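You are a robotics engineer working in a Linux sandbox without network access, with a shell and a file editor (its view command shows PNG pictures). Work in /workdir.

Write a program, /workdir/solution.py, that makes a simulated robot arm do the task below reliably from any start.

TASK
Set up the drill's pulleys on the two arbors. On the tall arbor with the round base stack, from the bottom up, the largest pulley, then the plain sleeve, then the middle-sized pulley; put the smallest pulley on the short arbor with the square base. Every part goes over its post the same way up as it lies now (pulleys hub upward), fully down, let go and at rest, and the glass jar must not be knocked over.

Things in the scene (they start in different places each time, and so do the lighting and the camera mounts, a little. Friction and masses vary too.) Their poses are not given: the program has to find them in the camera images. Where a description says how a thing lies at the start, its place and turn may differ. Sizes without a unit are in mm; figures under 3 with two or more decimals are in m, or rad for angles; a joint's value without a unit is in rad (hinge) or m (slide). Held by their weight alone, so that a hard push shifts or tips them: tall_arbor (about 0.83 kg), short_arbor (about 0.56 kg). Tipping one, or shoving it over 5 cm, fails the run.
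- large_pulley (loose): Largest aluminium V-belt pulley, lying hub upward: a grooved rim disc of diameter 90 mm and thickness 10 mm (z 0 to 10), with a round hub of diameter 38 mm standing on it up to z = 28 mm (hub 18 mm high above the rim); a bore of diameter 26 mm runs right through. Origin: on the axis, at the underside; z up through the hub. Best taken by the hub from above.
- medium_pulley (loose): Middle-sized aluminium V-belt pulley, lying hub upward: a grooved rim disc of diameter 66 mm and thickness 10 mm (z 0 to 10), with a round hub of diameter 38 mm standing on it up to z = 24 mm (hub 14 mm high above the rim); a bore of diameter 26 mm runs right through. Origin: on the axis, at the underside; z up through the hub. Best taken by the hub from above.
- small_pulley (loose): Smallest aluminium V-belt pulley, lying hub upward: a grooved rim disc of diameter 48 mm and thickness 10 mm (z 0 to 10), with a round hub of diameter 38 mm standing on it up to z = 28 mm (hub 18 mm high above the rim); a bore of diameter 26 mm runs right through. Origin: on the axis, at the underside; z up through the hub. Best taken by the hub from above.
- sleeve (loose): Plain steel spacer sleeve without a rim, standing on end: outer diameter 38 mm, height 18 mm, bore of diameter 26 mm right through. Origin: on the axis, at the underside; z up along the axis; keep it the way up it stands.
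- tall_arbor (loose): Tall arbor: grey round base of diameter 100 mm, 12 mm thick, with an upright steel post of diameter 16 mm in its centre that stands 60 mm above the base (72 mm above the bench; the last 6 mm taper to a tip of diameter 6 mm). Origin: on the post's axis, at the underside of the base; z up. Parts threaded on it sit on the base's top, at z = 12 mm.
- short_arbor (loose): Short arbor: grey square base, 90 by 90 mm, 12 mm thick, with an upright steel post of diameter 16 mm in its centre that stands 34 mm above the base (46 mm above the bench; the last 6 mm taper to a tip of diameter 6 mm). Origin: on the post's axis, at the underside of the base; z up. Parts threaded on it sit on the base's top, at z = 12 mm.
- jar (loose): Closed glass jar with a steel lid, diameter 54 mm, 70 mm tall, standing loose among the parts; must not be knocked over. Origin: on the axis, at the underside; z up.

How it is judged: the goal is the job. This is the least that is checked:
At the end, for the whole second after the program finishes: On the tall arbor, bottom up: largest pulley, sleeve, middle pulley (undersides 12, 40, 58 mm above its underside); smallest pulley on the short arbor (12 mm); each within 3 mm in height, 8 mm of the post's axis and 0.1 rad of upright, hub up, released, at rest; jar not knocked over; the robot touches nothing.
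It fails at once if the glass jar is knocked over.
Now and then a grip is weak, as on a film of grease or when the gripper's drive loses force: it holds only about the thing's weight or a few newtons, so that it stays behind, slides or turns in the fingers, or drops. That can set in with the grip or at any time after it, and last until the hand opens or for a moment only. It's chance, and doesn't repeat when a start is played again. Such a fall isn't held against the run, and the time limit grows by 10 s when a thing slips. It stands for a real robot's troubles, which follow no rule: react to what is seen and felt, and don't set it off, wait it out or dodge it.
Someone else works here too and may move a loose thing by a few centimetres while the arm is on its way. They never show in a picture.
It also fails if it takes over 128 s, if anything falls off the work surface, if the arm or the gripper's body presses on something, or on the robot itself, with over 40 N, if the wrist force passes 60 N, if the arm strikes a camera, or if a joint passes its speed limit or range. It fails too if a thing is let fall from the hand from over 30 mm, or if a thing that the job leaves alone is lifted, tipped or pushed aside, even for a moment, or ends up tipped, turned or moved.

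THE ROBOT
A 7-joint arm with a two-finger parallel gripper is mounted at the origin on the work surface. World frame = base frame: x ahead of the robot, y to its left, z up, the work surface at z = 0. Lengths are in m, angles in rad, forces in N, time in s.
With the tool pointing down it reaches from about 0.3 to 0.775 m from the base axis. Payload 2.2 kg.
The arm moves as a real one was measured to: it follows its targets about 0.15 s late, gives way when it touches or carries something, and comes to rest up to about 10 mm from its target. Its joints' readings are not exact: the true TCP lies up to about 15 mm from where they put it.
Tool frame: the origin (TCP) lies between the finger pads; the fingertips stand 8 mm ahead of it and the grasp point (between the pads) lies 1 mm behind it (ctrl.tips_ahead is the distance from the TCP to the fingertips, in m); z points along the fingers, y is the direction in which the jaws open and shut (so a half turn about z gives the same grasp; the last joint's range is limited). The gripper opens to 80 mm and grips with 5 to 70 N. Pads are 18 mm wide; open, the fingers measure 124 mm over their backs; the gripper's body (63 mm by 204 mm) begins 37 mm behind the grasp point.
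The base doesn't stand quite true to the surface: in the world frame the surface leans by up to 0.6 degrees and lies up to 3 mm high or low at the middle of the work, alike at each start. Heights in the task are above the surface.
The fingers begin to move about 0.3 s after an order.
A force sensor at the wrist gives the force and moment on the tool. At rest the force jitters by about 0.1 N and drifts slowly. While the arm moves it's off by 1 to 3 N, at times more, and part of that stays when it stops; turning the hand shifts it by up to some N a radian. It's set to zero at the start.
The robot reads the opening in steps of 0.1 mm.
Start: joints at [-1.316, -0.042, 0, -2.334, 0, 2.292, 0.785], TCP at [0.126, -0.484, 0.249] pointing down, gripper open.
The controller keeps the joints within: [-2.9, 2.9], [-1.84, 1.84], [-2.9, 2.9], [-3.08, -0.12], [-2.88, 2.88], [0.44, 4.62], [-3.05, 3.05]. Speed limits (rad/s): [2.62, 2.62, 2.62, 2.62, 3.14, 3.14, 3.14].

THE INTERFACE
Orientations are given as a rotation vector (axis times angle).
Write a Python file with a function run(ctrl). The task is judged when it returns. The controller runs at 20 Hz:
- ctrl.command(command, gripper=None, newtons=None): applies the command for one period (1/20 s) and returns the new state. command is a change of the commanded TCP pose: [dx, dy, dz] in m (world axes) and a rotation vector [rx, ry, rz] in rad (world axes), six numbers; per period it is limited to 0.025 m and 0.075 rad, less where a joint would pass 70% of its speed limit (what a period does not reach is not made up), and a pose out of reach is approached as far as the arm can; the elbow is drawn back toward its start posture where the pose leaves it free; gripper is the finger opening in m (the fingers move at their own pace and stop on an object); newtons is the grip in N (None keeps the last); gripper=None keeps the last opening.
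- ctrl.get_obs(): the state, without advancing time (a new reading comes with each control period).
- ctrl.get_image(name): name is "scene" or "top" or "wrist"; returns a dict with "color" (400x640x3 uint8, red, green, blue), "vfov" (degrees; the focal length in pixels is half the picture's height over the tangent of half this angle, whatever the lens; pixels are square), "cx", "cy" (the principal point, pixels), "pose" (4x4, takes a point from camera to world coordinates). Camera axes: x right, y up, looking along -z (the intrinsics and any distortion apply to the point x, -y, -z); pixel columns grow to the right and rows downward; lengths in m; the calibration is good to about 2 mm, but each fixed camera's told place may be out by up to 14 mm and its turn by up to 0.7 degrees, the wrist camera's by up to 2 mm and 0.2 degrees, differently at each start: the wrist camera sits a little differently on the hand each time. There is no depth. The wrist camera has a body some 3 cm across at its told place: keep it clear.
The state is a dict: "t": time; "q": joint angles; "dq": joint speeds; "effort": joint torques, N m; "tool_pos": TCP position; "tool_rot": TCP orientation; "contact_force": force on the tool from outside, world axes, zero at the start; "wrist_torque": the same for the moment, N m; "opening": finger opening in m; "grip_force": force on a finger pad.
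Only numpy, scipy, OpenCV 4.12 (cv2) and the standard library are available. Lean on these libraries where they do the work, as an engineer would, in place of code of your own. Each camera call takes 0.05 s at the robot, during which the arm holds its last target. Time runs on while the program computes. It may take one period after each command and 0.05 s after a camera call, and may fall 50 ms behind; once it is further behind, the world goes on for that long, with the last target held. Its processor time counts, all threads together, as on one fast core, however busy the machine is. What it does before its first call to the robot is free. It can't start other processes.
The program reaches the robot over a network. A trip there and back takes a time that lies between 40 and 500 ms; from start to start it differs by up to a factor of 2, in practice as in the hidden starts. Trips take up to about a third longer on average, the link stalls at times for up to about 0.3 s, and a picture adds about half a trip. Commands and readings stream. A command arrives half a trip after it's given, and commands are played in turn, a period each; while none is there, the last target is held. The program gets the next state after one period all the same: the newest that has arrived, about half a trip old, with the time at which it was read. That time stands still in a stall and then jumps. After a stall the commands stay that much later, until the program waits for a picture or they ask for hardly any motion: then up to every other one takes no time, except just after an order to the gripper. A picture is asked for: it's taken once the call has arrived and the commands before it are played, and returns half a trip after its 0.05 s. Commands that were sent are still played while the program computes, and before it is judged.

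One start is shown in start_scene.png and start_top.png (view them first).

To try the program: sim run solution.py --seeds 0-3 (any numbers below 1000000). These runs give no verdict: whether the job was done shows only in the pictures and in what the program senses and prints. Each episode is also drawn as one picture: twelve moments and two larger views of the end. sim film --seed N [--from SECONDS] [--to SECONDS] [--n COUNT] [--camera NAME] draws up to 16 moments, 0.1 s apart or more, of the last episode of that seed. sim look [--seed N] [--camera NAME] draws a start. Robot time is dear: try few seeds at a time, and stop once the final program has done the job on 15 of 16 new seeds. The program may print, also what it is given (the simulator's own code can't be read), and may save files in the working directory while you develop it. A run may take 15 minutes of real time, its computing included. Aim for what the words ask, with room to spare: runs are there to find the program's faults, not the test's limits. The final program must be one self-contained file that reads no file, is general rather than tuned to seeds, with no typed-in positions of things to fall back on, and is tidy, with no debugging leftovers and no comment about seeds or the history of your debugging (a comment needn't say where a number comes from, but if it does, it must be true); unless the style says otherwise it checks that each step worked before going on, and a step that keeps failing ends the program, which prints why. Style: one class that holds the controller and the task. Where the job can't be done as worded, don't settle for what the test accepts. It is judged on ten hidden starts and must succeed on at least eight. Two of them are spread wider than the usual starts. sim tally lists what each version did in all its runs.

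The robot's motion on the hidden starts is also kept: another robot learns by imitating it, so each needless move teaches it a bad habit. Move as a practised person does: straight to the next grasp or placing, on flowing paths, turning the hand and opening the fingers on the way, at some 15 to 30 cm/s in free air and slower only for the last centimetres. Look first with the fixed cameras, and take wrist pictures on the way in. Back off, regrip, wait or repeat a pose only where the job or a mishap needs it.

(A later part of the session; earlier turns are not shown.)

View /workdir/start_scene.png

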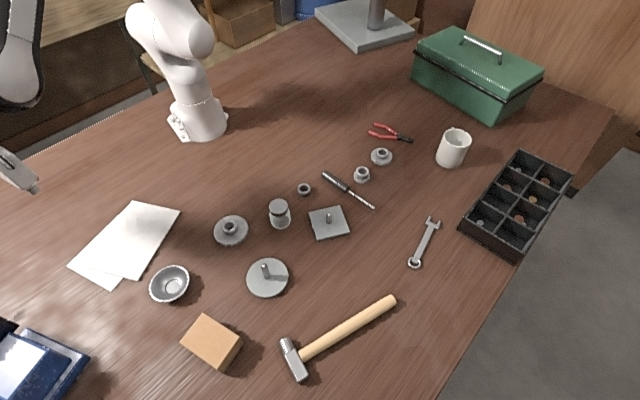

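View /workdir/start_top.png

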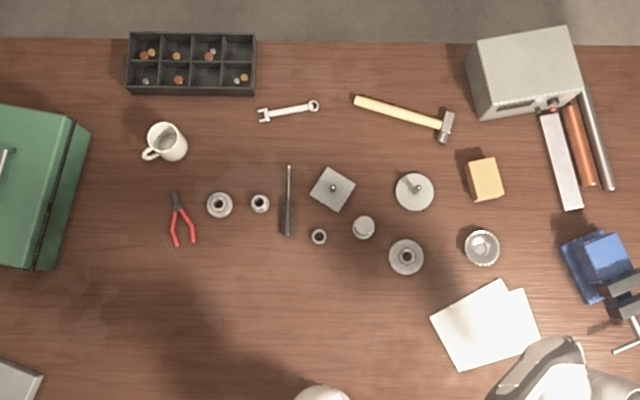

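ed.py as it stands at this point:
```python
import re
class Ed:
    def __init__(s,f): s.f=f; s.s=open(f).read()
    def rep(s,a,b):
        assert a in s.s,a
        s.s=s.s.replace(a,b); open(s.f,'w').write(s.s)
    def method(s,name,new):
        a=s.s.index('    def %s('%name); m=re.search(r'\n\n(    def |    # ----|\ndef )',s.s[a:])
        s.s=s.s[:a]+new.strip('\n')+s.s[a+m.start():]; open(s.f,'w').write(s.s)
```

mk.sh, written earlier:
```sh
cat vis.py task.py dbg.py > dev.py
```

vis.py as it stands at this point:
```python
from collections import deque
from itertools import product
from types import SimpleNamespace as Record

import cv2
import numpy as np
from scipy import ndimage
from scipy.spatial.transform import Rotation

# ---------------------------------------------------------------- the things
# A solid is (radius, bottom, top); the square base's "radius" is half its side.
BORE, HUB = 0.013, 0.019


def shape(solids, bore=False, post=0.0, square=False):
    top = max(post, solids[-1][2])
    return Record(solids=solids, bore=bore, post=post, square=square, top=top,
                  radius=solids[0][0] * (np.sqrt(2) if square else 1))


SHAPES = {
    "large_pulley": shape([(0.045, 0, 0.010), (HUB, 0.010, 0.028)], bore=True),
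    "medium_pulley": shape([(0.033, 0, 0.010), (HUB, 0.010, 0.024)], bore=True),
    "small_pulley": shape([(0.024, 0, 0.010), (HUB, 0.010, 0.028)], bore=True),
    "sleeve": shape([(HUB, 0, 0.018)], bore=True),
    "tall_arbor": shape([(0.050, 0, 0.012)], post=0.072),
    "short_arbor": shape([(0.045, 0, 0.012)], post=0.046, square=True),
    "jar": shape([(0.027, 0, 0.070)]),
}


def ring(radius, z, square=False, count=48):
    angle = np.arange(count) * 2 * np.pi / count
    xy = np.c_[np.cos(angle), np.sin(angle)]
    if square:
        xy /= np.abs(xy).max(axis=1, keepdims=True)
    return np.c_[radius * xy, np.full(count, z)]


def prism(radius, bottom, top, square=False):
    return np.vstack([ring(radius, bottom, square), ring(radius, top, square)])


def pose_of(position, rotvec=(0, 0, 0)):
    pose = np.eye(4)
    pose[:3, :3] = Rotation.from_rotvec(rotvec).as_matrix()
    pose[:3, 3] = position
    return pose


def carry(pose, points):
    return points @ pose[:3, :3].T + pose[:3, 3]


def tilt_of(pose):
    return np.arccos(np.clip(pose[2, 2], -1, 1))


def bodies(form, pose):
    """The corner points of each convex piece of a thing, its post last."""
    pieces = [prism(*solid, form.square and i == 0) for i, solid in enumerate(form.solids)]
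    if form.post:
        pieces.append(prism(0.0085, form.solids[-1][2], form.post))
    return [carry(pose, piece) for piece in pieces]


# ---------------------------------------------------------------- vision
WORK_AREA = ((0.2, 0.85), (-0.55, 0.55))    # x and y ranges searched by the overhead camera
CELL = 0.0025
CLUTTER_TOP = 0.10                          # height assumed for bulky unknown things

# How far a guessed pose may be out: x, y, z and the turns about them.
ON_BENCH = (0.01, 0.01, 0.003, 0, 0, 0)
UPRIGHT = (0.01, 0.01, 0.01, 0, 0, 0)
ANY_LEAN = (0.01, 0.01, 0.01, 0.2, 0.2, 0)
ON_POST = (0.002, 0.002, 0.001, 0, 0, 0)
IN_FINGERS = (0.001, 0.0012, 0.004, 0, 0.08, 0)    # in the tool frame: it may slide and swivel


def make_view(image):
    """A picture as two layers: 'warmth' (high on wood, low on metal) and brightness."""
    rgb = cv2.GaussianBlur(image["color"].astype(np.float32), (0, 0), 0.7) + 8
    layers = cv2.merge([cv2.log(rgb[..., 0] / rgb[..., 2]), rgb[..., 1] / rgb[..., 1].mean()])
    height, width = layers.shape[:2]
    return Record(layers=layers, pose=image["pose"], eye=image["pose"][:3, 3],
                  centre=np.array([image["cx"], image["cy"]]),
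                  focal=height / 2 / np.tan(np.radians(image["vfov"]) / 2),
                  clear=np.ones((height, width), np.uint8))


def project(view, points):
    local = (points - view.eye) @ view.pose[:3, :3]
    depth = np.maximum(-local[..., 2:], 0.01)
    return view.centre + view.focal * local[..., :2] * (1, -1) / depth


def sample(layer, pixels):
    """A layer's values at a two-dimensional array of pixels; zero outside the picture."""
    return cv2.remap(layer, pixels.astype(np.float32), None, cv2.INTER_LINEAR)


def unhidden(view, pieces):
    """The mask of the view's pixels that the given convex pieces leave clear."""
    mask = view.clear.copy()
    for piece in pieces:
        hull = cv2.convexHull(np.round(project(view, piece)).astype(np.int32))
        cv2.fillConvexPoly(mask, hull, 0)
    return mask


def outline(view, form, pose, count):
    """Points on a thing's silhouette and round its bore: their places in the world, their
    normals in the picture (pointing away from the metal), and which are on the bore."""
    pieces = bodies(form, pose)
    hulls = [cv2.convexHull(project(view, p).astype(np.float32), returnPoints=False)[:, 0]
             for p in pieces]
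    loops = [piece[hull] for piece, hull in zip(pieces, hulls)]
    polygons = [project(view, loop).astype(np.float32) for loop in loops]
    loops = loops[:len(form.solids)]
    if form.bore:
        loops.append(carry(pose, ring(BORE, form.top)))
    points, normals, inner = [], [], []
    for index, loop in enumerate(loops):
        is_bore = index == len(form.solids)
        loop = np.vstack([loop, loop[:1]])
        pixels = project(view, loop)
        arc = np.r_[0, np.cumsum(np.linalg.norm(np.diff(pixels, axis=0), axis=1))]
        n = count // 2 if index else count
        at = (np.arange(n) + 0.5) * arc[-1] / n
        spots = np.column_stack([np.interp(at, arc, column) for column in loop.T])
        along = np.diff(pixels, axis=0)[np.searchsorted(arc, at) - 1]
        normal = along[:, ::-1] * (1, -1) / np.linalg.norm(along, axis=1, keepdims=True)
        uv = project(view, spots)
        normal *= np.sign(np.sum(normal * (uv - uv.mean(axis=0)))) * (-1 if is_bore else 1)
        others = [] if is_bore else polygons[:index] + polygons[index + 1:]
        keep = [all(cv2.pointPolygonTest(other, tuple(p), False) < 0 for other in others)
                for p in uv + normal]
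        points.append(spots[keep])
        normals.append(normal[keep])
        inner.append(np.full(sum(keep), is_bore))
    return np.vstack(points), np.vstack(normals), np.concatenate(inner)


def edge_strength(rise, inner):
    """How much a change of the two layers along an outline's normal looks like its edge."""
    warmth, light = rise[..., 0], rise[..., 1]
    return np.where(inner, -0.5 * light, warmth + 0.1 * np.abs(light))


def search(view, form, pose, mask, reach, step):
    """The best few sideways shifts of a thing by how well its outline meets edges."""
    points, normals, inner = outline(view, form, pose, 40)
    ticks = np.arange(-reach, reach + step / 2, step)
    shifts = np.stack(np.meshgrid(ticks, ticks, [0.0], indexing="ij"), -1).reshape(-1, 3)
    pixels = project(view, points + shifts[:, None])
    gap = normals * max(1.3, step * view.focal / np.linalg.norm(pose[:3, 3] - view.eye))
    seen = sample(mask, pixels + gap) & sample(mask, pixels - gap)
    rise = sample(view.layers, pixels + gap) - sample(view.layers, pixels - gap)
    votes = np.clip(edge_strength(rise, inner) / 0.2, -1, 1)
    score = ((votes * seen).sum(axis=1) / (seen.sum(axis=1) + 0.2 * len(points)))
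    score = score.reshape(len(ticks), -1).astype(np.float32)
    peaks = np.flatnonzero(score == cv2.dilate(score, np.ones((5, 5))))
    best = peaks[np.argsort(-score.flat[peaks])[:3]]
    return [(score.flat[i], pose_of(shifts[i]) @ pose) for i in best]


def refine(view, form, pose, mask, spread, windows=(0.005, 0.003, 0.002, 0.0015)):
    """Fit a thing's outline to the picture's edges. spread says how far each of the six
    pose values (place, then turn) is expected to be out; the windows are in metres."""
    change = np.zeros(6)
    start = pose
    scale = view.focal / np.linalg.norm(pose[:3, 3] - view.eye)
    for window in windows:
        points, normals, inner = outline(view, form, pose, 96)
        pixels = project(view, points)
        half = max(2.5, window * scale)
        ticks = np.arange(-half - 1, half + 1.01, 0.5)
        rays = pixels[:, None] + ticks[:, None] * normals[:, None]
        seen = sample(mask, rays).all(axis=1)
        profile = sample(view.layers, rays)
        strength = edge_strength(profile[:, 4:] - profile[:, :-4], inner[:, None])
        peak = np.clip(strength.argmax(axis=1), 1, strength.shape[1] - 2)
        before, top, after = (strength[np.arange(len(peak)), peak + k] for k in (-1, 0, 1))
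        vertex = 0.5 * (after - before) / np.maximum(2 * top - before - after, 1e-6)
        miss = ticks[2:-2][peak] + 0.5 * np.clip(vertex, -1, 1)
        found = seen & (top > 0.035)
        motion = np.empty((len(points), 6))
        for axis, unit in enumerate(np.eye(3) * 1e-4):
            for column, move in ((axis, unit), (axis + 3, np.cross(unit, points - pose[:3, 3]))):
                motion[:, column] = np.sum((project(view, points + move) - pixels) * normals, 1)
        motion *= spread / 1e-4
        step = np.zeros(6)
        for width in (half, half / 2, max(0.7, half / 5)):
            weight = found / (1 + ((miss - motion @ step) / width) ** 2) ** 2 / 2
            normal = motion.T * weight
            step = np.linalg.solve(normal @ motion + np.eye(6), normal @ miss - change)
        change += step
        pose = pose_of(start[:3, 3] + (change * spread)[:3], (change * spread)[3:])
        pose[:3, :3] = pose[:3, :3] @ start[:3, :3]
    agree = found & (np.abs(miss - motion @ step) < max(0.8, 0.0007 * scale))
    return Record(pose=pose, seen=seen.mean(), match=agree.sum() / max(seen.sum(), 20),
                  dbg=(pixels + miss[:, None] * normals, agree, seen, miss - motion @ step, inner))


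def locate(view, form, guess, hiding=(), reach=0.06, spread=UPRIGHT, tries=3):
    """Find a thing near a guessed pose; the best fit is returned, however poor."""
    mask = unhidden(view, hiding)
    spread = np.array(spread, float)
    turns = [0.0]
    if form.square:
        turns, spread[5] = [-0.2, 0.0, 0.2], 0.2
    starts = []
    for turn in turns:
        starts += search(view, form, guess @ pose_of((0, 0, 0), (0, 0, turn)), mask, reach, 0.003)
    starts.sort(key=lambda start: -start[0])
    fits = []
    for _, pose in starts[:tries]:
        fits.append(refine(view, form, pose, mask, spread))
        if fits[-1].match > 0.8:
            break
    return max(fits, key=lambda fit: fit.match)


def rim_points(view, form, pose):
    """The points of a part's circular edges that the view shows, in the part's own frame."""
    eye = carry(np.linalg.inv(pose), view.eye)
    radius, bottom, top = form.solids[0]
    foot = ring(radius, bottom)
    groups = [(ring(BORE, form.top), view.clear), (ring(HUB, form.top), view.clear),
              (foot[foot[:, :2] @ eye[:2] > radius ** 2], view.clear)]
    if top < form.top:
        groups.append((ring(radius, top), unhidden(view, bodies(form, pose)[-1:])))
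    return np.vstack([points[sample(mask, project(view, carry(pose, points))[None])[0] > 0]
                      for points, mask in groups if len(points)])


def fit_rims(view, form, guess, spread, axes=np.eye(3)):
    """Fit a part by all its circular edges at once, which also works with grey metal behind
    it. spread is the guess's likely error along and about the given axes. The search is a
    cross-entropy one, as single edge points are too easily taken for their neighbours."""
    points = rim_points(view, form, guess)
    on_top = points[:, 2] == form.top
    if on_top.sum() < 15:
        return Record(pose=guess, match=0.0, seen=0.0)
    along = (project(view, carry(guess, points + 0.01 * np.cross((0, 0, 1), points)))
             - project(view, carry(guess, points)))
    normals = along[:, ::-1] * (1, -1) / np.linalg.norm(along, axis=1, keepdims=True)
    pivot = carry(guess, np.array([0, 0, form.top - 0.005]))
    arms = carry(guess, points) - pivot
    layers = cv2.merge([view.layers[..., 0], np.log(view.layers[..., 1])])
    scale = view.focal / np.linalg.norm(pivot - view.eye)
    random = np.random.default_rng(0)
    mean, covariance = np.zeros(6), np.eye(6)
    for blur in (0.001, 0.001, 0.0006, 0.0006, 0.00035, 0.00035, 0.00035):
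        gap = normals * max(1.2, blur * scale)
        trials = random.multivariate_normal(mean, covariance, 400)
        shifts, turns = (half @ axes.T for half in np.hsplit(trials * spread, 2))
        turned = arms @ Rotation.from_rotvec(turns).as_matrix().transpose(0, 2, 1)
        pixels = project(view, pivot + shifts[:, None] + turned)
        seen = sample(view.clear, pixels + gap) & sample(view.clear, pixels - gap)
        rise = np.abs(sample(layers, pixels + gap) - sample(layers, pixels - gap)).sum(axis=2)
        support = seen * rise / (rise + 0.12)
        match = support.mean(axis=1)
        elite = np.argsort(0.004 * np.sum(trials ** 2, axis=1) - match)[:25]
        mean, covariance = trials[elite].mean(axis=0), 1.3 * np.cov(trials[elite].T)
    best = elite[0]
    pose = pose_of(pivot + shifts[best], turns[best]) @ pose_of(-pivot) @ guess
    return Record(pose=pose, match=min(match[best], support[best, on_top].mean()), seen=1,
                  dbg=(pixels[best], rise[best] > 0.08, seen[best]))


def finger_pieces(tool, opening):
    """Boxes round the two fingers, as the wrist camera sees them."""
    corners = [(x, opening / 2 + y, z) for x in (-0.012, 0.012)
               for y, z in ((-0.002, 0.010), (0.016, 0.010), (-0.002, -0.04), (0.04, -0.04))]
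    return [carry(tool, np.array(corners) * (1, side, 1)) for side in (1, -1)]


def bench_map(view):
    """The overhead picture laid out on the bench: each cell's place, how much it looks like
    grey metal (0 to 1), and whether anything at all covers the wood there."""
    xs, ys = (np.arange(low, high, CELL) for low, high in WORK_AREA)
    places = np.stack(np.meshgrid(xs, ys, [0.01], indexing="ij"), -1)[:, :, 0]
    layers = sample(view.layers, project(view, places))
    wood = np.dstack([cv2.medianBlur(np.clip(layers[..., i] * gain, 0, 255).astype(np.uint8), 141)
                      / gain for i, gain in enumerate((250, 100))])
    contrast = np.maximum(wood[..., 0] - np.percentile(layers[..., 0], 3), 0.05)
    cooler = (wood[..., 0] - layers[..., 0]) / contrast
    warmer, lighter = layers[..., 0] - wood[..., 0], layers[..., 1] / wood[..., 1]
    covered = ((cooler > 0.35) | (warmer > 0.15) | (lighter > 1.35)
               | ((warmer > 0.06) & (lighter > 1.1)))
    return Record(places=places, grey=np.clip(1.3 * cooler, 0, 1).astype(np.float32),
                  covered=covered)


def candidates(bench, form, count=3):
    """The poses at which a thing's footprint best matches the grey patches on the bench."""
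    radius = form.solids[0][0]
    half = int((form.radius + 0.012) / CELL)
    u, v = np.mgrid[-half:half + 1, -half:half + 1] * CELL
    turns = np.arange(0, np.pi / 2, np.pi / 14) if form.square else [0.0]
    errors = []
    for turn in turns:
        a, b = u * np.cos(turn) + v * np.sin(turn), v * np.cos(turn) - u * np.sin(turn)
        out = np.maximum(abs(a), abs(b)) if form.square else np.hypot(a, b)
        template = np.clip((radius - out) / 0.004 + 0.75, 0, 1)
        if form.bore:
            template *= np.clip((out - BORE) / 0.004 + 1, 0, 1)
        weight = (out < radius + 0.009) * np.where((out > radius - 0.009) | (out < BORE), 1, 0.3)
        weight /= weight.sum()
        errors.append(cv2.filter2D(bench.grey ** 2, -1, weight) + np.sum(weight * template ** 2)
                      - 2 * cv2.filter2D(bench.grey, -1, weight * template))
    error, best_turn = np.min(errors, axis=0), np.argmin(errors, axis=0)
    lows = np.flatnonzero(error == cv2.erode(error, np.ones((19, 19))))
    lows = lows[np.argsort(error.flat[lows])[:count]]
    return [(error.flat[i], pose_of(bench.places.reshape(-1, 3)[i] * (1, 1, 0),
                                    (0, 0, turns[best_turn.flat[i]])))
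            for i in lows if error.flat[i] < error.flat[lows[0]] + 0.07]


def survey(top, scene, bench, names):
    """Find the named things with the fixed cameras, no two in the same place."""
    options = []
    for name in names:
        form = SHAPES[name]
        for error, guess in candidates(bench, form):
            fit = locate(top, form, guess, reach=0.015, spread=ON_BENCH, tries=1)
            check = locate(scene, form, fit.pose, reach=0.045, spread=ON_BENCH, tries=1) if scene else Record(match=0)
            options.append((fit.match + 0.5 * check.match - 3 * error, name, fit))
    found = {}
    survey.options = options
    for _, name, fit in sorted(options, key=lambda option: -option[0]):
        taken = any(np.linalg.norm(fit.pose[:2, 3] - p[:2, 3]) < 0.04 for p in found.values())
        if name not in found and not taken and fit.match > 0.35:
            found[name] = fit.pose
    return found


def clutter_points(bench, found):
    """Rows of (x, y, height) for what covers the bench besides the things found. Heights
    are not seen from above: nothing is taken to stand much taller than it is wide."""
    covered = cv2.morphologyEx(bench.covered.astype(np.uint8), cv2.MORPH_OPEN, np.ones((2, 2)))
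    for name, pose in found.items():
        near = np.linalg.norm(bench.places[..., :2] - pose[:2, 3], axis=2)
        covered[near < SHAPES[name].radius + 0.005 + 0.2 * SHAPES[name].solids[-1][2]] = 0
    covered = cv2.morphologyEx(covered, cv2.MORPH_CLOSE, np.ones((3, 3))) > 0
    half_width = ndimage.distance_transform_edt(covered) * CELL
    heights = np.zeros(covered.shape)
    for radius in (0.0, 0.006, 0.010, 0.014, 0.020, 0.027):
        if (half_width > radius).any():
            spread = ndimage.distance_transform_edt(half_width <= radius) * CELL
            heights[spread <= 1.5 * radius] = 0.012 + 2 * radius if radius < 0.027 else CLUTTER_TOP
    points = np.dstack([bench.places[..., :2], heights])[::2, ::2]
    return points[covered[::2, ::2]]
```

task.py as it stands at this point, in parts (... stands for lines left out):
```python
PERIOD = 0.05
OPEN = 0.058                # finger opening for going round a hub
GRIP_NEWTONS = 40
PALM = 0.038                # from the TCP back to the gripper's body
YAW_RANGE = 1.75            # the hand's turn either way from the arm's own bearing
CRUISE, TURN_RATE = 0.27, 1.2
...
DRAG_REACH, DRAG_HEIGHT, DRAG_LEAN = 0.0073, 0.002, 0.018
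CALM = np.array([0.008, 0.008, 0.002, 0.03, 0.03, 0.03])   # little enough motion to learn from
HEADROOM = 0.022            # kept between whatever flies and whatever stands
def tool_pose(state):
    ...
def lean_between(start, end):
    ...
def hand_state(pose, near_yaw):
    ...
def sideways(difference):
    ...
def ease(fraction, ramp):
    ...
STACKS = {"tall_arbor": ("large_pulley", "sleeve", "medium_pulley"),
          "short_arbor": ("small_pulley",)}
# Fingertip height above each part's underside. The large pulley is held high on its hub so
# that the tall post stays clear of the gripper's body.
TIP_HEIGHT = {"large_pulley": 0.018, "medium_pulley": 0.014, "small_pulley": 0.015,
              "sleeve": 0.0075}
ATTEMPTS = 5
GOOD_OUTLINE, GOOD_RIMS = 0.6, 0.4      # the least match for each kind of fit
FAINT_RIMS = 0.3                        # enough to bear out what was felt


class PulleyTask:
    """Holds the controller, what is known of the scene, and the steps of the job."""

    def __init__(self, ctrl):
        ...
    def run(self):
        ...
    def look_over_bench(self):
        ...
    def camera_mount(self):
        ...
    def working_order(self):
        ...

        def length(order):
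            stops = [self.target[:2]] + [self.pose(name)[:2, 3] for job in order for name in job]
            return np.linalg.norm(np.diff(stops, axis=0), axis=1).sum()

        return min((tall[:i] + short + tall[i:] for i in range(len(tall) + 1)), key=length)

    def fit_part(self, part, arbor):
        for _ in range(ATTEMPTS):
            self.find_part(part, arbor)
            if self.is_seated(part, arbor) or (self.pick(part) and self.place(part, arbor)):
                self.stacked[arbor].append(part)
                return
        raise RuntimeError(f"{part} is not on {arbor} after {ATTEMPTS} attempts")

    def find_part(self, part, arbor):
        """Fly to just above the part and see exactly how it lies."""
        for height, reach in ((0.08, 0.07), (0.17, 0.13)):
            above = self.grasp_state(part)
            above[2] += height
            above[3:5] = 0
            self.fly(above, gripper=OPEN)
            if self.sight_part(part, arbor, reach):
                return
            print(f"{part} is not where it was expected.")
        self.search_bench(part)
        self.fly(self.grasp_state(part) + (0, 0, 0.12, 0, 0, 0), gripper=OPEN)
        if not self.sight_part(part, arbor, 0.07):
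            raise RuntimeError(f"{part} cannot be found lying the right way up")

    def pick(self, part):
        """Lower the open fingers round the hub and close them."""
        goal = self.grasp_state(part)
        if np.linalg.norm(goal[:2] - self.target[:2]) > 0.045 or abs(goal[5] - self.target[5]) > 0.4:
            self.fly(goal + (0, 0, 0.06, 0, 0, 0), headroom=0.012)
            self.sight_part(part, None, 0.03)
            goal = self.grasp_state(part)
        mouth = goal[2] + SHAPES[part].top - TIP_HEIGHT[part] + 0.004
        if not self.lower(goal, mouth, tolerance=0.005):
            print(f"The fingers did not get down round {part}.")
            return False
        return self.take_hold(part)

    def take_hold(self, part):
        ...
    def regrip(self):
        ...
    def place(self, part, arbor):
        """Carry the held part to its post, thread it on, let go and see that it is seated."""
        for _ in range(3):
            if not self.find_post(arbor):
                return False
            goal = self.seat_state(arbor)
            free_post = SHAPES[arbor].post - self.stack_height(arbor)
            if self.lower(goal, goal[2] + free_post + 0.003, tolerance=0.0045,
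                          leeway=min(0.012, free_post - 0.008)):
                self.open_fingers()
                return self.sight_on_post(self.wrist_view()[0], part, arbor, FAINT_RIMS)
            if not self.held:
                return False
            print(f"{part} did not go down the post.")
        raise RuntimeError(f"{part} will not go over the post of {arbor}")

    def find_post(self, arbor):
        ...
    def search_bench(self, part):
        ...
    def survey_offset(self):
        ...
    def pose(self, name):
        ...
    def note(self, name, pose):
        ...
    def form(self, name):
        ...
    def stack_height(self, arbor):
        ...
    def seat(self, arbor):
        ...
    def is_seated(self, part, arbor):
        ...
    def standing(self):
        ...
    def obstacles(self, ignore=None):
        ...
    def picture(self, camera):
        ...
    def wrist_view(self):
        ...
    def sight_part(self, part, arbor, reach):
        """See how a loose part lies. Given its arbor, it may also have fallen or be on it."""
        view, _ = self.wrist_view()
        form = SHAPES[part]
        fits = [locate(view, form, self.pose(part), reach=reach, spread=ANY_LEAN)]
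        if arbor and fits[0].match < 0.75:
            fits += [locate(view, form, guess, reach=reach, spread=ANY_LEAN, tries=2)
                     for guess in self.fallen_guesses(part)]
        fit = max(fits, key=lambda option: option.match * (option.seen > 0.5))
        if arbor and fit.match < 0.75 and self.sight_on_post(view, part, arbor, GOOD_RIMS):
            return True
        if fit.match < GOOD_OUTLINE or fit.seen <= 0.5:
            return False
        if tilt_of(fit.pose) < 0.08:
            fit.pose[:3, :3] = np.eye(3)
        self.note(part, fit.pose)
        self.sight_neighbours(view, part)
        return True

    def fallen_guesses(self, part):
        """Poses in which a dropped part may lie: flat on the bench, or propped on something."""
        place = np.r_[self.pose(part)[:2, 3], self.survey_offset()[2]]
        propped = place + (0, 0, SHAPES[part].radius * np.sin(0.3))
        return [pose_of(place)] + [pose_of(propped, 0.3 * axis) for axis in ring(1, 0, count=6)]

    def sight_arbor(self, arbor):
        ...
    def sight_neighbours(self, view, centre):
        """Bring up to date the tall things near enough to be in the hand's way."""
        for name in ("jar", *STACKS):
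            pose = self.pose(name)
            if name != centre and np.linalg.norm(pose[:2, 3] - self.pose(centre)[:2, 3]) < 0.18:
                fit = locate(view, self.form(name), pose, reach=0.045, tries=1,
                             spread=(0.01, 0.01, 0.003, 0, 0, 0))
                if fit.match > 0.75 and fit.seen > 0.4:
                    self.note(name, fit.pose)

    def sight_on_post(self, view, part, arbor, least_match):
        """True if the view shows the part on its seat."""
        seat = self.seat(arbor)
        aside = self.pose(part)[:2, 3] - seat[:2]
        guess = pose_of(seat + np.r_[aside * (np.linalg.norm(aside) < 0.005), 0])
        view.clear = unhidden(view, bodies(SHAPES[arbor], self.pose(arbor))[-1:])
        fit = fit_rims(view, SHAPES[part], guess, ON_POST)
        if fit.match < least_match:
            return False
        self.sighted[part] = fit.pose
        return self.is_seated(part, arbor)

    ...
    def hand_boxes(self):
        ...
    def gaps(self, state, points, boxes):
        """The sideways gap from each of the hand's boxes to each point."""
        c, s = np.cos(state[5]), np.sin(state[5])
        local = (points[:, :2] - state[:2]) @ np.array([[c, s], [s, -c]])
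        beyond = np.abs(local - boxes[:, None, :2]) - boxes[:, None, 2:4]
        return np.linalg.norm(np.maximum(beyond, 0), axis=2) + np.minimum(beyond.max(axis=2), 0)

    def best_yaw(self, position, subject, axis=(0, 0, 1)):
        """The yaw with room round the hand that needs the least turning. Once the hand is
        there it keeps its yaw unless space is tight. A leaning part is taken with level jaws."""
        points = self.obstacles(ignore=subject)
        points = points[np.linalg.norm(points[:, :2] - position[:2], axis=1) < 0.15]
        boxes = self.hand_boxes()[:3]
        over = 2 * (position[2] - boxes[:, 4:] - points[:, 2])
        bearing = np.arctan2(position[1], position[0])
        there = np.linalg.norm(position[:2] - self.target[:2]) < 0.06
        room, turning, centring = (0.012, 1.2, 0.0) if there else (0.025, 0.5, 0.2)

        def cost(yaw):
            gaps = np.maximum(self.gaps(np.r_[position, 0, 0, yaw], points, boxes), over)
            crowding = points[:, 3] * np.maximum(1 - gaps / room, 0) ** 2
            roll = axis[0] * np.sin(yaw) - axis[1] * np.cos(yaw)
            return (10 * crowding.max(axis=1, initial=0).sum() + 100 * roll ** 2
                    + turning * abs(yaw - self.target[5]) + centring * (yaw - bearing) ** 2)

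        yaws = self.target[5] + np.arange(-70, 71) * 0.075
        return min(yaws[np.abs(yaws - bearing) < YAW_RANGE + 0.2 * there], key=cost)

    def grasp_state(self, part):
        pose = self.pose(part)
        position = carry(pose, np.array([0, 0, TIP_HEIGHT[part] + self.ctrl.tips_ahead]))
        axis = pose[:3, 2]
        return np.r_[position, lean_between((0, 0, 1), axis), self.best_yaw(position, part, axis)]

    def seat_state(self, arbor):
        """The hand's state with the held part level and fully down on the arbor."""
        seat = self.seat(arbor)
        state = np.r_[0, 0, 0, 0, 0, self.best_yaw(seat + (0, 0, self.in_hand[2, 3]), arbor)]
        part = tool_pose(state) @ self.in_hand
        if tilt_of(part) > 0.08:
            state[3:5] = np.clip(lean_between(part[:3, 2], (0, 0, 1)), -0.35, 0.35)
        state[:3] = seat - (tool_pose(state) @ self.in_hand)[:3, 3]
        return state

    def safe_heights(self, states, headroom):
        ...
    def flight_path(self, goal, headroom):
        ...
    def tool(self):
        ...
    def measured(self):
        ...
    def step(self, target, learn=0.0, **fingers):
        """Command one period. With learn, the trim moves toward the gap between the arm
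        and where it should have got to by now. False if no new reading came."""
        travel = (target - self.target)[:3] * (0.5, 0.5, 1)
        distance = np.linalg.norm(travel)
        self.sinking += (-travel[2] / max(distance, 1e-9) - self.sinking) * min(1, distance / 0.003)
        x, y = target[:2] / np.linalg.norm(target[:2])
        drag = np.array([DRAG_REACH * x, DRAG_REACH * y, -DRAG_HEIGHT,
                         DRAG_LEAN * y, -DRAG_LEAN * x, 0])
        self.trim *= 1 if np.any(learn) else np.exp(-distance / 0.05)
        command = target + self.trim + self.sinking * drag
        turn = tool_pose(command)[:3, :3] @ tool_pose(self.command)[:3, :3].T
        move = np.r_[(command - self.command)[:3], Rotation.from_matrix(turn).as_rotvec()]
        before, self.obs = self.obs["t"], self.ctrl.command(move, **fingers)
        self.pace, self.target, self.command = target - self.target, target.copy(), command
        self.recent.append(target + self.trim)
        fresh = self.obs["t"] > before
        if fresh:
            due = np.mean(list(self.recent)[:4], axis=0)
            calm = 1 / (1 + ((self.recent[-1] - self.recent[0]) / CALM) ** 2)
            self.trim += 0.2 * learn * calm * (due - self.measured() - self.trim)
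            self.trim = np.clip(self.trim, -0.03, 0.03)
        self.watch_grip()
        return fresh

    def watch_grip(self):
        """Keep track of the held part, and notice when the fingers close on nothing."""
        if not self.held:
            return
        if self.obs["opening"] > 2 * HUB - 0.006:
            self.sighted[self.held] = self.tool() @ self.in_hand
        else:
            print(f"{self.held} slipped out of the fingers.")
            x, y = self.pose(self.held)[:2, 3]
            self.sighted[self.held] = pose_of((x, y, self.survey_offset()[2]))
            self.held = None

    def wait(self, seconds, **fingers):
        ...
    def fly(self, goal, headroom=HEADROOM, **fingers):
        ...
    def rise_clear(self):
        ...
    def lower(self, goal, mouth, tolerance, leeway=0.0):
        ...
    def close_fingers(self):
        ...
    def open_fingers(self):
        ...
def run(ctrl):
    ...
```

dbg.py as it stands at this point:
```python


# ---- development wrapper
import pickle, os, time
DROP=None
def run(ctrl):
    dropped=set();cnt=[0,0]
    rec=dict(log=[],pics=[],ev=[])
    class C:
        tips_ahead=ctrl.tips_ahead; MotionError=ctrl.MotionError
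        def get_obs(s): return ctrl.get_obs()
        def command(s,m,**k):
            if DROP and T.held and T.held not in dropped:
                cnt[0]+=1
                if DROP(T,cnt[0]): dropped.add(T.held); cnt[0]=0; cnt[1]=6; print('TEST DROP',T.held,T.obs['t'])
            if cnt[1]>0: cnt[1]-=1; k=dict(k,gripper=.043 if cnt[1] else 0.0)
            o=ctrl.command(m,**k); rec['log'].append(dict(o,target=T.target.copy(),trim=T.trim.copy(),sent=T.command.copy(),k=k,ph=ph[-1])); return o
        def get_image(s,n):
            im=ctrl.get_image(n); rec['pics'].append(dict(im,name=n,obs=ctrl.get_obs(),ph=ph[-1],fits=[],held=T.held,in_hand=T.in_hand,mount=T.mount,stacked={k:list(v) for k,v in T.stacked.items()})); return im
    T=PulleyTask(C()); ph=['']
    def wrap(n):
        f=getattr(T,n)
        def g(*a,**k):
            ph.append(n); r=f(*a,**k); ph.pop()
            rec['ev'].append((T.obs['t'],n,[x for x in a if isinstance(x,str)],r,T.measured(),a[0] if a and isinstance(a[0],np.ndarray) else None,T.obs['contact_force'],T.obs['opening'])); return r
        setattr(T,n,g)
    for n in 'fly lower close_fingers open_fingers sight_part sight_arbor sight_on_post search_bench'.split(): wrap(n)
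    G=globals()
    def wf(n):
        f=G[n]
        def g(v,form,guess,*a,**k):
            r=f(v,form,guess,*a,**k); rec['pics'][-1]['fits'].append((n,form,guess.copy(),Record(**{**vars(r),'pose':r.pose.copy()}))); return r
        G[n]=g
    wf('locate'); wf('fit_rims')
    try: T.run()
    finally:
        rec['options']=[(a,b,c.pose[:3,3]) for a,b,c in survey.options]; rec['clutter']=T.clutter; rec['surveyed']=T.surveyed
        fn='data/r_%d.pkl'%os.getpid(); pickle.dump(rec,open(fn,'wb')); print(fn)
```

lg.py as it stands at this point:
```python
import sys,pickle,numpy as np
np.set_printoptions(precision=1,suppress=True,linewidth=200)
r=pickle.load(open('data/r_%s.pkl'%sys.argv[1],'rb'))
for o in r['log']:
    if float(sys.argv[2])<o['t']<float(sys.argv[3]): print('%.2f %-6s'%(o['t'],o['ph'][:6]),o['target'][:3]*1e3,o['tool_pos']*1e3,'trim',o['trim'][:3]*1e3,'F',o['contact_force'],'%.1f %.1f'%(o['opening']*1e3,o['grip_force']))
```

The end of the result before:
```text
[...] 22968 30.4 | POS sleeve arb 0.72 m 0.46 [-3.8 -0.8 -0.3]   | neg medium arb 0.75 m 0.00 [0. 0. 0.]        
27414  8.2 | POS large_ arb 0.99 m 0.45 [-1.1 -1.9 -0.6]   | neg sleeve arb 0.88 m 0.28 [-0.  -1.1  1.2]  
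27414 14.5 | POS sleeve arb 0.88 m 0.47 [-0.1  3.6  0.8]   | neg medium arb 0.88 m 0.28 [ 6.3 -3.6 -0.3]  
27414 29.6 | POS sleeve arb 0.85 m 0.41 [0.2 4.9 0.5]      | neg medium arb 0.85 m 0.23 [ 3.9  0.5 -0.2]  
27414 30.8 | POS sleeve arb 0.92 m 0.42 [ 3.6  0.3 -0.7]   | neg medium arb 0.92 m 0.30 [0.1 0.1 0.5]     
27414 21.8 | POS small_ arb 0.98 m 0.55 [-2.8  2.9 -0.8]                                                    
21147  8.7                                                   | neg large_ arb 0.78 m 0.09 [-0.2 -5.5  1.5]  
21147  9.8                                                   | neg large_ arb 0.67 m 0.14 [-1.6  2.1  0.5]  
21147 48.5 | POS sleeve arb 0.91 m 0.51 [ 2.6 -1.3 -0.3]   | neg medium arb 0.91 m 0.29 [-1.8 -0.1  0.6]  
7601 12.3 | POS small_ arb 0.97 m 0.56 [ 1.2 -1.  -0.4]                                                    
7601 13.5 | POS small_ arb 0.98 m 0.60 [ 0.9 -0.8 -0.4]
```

```bash
cd /workdir; python3 - <<'E'
from ed import Ed
e=Ed('vis.py')
e.rep("ON_POST = (0.002, 0.002, 0.001, 0, 0, 0)","ON_POST = (0.003, 0.003, 0.001, 0, 0, 0)")
e.rep('''        fits.append(refine(view, form, pose, mask, spread))
''','''        fits.append(refine(view, form, pose, spread))
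        if abs(fits[-1].pose[2, 3] - guess[2, 3]) > 0.025:
            fits[-1].match = 0.0    # something else of another size, at an impossible height
''')
e.rep("def locate(view, form, guess, hiding=(), reach","def locate(view, form, guess, reach")
e.rep("    mask = unhidden(view, hiding)\n","")
e.rep("(0, 0, turn)), mask, reach, 0.003)","(0, 0, turn)), reach)")
e.rep("def search(view, form, pose, mask, reach, step):","def search(view, form, pose, reach, step=0.003):")
e.rep("seen = sample(mask, pixels + gap) & sample(mask, pixels - gap)","seen = sample(view.clear, pixels + gap) & sample(view.clear, pixels - gap)")
e.rep("def refine(view, form, pose, mask, spread,","def refine(view, form, pose, spread,")
e.rep("sample(mask, rays)","sample(view.clear, rays)")
e.rep("def ring(radius",'''def upside_down(form):
    return shape([(r, form.top - high, form.top - low) for r, low, high in form.solids[::-1]], True)


def ring(radius''')
e.rep('''        return Record(pose=guess, match=0.0, seen=0.0)''','''        return Record(pose=guess, match=0.0)''')
e=Ed('task.py')
e.method('fit_part','''
    def fit_part(self, part, arbor):
        """Get one part onto its arbor. One that seems to have fallen into place by itself is
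        felt for with the fingers before it counts."""
        may_be_on = None
        for _ in range(ATTEMPTS):
            self.find_part(part, may_be_on)
            in_place = self.is_seated(part, arbor)
            if not self.pick(part):
                may_be_on = None if in_place else may_be_on
                continue
            if in_place:
                self.open_fingers()
            if in_place or self.place(part, arbor):
                self.stacked[arbor].append(part)
                return
            may_be_on = arbor
        raise RuntimeError(f"{part} is not on {arbor} after {ATTEMPTS} attempts")
''')
e.method('find_part','''
    def find_part(self, part, may_be_on):
        """Fly to just above the part and see exactly how it lies. Failing that, look from
        higher up, and then with the fixed cameras."""
        for height, reach in ((0.08, 0.07), (0.17, 0.13)):
            if self.look_from_above(part, may_be_on, height, reach):
                return
            print(f"{part} is not where it was expected.")
        self.search_bench(part)
        if not self.look_from_above(part, may_be_on, 0.11, 0.07):
            raise RuntimeError(f"{part} cannot be found standing the right way up")

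    def look_from_above(self, part, may_be_on, height, reach):
        above = self.grasp_state(part)
        above[2:5] = above[2] + height, 0, 0
        if np.linalg.norm(above[:2] - self.target[:2]) < 0.03:
            above[5] = self.target[5]
        self.fly(above, gripper=OPEN)
        return self.sight_part(part, reach, may_be_on)
''')
e.rep("self.sight_part(part, None, 0.03)","self.sight_part(part, 0.03)")
e.rep("min(0.012, free_post - 0.008)","min(0.02, free_post - 0.008)")
e.rep("self.sight_on_post(self.wrist_view()[0], part, arbor, FAINT_RIMS)","self.sight_on_post(self.wrist_view()[0], part, arbor)")
e.rep("FAINT_RIMS = 0.3                        # enough to bear out what was felt","FAINT_RIMS = 0.28                       # enough where the fingers bear it out")
e.rep("GOOD_OUTLINE, GOOD_RIMS = 0.6, 0.4      # the least match for each kind of fit","CLEAR_OUTLINE, FAIR_OUTLINE = 0.75, 0.6  # shares of an outline that lie on edges\nGOOD_RIMS = 0.4                         # a match of rims that stands by itself")
e.rep("GOOD_OUTLINE","FAIR_OUTLINE")
e.rep("fit.match > 0.75 and fit.seen > 0.4","fit.match > CLEAR_OUTLINE and fit.seen > 0.4")
e.method('sight_part','''
    def sight_part(self, part, reach, may_be_on=None):
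        """See how a loose part lies; it may have fallen, even onto the given arbor."""
        view, _ = self.wrist_view()
        form = SHAPES[part]
        fit = self.fit_loose(view, form, [self.pose(part)], reach)
        if fit.match < CLEAR_OUTLINE:
            place = np.r_[self.pose(part)[:2, 3], self.survey_offset()[2]]
            propped = place + (0, 0, form.radius * np.sin(0.3))
            guesses = [pose_of(propped, 0.3 * axis) for axis in ring(1, 0, count=6)]
            fit = self.fit_loose(view, form, [self.pose(part), pose_of(place), *guesses], reach)
            turned = self.fit_loose(view, upside_down(form), [pose_of(place)], reach)
            if len(form.solids) > 1 and turned.match > max(CLEAR_OUTLINE, fit.match + 0.1):
                raise RuntimeError(f"{part} lies hub down, and this program cannot turn it over")
        self.sight_neighbours(view, part)
        if may_be_on and fit.match < CLEAR_OUTLINE and self.sight_on_post(view, part, may_be_on):
            return True
        if fit.match < FAIR_OUTLINE:
            return False
        if tilt_of(fit.pose) < 0.08:
            fit.pose[:3, :3] = np.eye(3)
        self.note(part, fit.pose)
        return True
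''')
e.method('fallen_guesses','''
    def fit_loose(self, view, form, guesses, reach):
        """The best fit from any of the guesses that is mostly in view and clear of the posts."""
        posts = np.array([self.pose(arbor)[:2, 3] for arbor in STACKS])
        fits = [locate(view, form, guess, reach, ANY_LEAN) for guess in guesses]
        for fit in fits:
            if fit.seen < 0.5 or np.linalg.norm(posts - fit.pose[:2, 3], axis=1).min() < 0.022:
                fit.match = 0.0
        return max(fits, key=lambda fit: fit.match)
''')
e.method('sight_on_post','''
    def sight_on_post(self, view, part, arbor):
        """True if the view shows the part on its seat."""
        view.clear = unhidden(view, bodies(SHAPES[arbor], self.pose(arbor))[-1:])
        fit = fit_rims(view, SHAPES[part], pose_of(self.seat(arbor)), ON_POST)
        if fit.match < FAINT_RIMS or not self.on_seat(fit.pose, arbor):
            return False
        self.sighted[part] = fit.pose
        return True
''')
e.method('is_seated','''
    def on_seat(self, pose, arbor):
        miss = pose[:3, 3] - self.seat(arbor)
        return np.linalg.norm(miss[:2]) < 0.007 and abs(miss[2]) < 0.004
''')
e.rep("self.is_seated(part, arbor)","self.on_seat(self.pose(part), arbor)")
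e.method('obstacles','''
    def obstacles(self, apart_from=None):
        """Rows of (x, y, top, weight), leaving out whatever stands at the given place.
        Clutter weighs less, as its height is only a bound."""
        rows = [np.c_[self.clutter + self.survey_offset(), np.full(len(self.clutter), 0.3)]]
        for name in self.standing():
            pose = self.pose(name)
            if apart_from is None or np.linalg.norm(pose[:2, 3] - apart_from[:2]) > 0.018:
                points = np.vstack(bodies(self.form(name), pose))[::2]
                rows.append(np.c_[points, np.ones(len(points))])
        return np.vstack(rows)
''')
e.rep("def best_yaw(self, position, subject, axis","def best_yaw(self, position, axis")
e.rep("self.obstacles(ignore=subject)","self.obstacles(apart_from=position)")
e.rep("self.best_yaw(position, part, axis)","self.best_yaw(position, axis)")
e.rep("self.in_hand[2, 3]), arbor)]","self.in_hand[2, 3]))]")
e.rep('''        command = target + self.trim + self.sinking * drag
''','''        change = target + self.trim + self.sinking * drag - self.command
        change /= max(1, np.linalg.norm(change[:3]) / 0.022, np.linalg.norm(change[3:]) / 0.072)
        command = self.command + change
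''')
e.rep("np.r_[(command - self.command)[:3], Rot","np.r_[change[:3], Rot")
e.rep('''            x, y = self.pose(self.held)[:2, 3]
            self.sighted[self.held] = pose_of((x, y, self.survey_offset()[2]))
''','''            x, y = self.pose(self.held)[:2, 3]
            self.sighted[self.held] = pose_of((x, y, self.survey_offset()[2]))
''')
e=Ed('dbg.py'); e.rep("sight_on_post search_bench","sight_on_post search_bench regrip")
E
cat > t8.py <<'E'
from vis import *
exec(open('task.py').read())
import pickle
np.set_printoptions(precision=1,suppress=True,linewidth=200)
for k,t,part,xy,arb,n,reach in [('27414',29.6,'medium_pulley',(.509,-.108),(.5096,-.108,.003),2,.07),('27414',30.8,'medium_pulley',(.509,-.108),(.5096,-.108,.003),2,.13),('22968',26.2,'sleeve',(.682,.075),(.68,.074,.009),1,.07),('22968',15.3,'large_pulley',(.682,.072),(.678,.073,.0085),0,.07),('22967',8.2,'large_pulley',(.409,.195),(.4066,.194,.005),0,.07),('21147',8.7,'large_pulley',(.641,-.021),(.643,-.034,.006),0,.07),('21147',48.5,'medium_pulley',(.617,-.069),(.643,-.035,.006),2,.07)]:
    r=pickle.load(open('data/r_%s.pkl'%k,'rb')); p=min(r['pics'],key=lambda p:abs(p['obs']['t']-t))
    T=PulleyTask(Record(get_obs=lambda:p['obs'],get_image=lambda n:p,tips_ahead=.008)); T.mount=p['mount']; T.surveyed=r['surveyed']
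    T.stacked['tall_arbor']=list(STACKS['tall_arbor'][:n]); T.sighted={'tall_arbor':pose_of(arb),part:pose_of((*xy,.004))}; T.offsets={'tall_arbor':np.array([0,0,.004]),part:np.array([0,0,.004])}
    try: print(k,t,T.sight_part(part,reach,'tall_arbor'),T.pose(part)[:3,3]*1e3,T.on_seat(T.pose(part),'tall_arbor'))
    except RuntimeError as e: print(k,t,e)
E
python3 t8.py; sh mk.sh
sed 's/^DROP=None/DROP=lambda T,n: n>3 and np.linalg.norm(T.target[:2]-T.pose("short_arbor" if "small" in T.held else "tall_arbor")[:2,3])<0.05/' dev.py > drop.py;  sim run drop.py --seeds 8,9
```

```text
27414 29.6 False [ 509. -108.    4.] False
27414 30.8 medium_pulley lies hub down, and this program cannot turn it over
22968 26.2 True [674.7  73.3  48.5] True
22968 15.3 True [674.3  74.4  19.1] True
22967 8.2 True [405.3 191.3  16.3] True
21147 8.7 True [667.   26.5  15.8] False
21147 48.5 True [605.4 -97.9  17. ] False
seed 8: ran (42.25 s, 1.99 s of it while the program computed)
  peaks (forces smoothed over 0.04 s; joint_speed as a share of its limit): {'wrist_N': 6.32, 'joint_speed': 0.48}; upsets: ['large_pulley was moved 16 mm at 2.5 s']
  printed:
    TEST DROP large_pulley 6.575
    large_pulley slipped out of the fingers.
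    TEST DROP small_pulley 15.6333
    small_pulley slipped out of the fingers.
    TEST DROP sleeve 27.025
    sleeve slipped out of the fingers.
    TEST DROP medium_pulley 34.9167
    medium_pulley slipped out of the fingers.
    medium_pulley is not where it was expected.
    Stopped: medium_pulley lies hub down, and this program cannot turn it over
    data/r_29191.pkl
seed 9: ran (49.2 s, 2.62 s of it while the program computed)
  peaks (forces smoothed over 0.04 s; joint_speed as a share of its limit): {'wrist_N': 4.91, 'joint_speed': 0.34}; upsets: ['large_pulley was moved 22 mm at 8.7 s']
  printed:
    The grip on small_pulley is weak; taking it afresh.
    TEST DROP small_pulley 8.975
    small_pulley slipped out of the fingers.
    TEST DROP large_pulley 17.575
    large_pulley slipped out of the fingers.
    The grip on sleeve is weak; taking it afresh.
    TEST DROP sleeve 28.2667
    sleeve slipped out of the fingers.
    TEST DROP medium_pulley 37.9333
    medium_pulley slipped out of the fingers.
    medium_pulley is not where it was expected.
    The fingers closed to 0 mm, not on medium_pulley.
    Stopped: medium_pulley lies hub down, and this program cannot turn it over
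    data/r_29194.pkl
seed 8 drawn, picture: /workdir/pics/film_20_8.png
seed 9 drawn, picture: /workdir/pics/film_20_9.png
2 run
```

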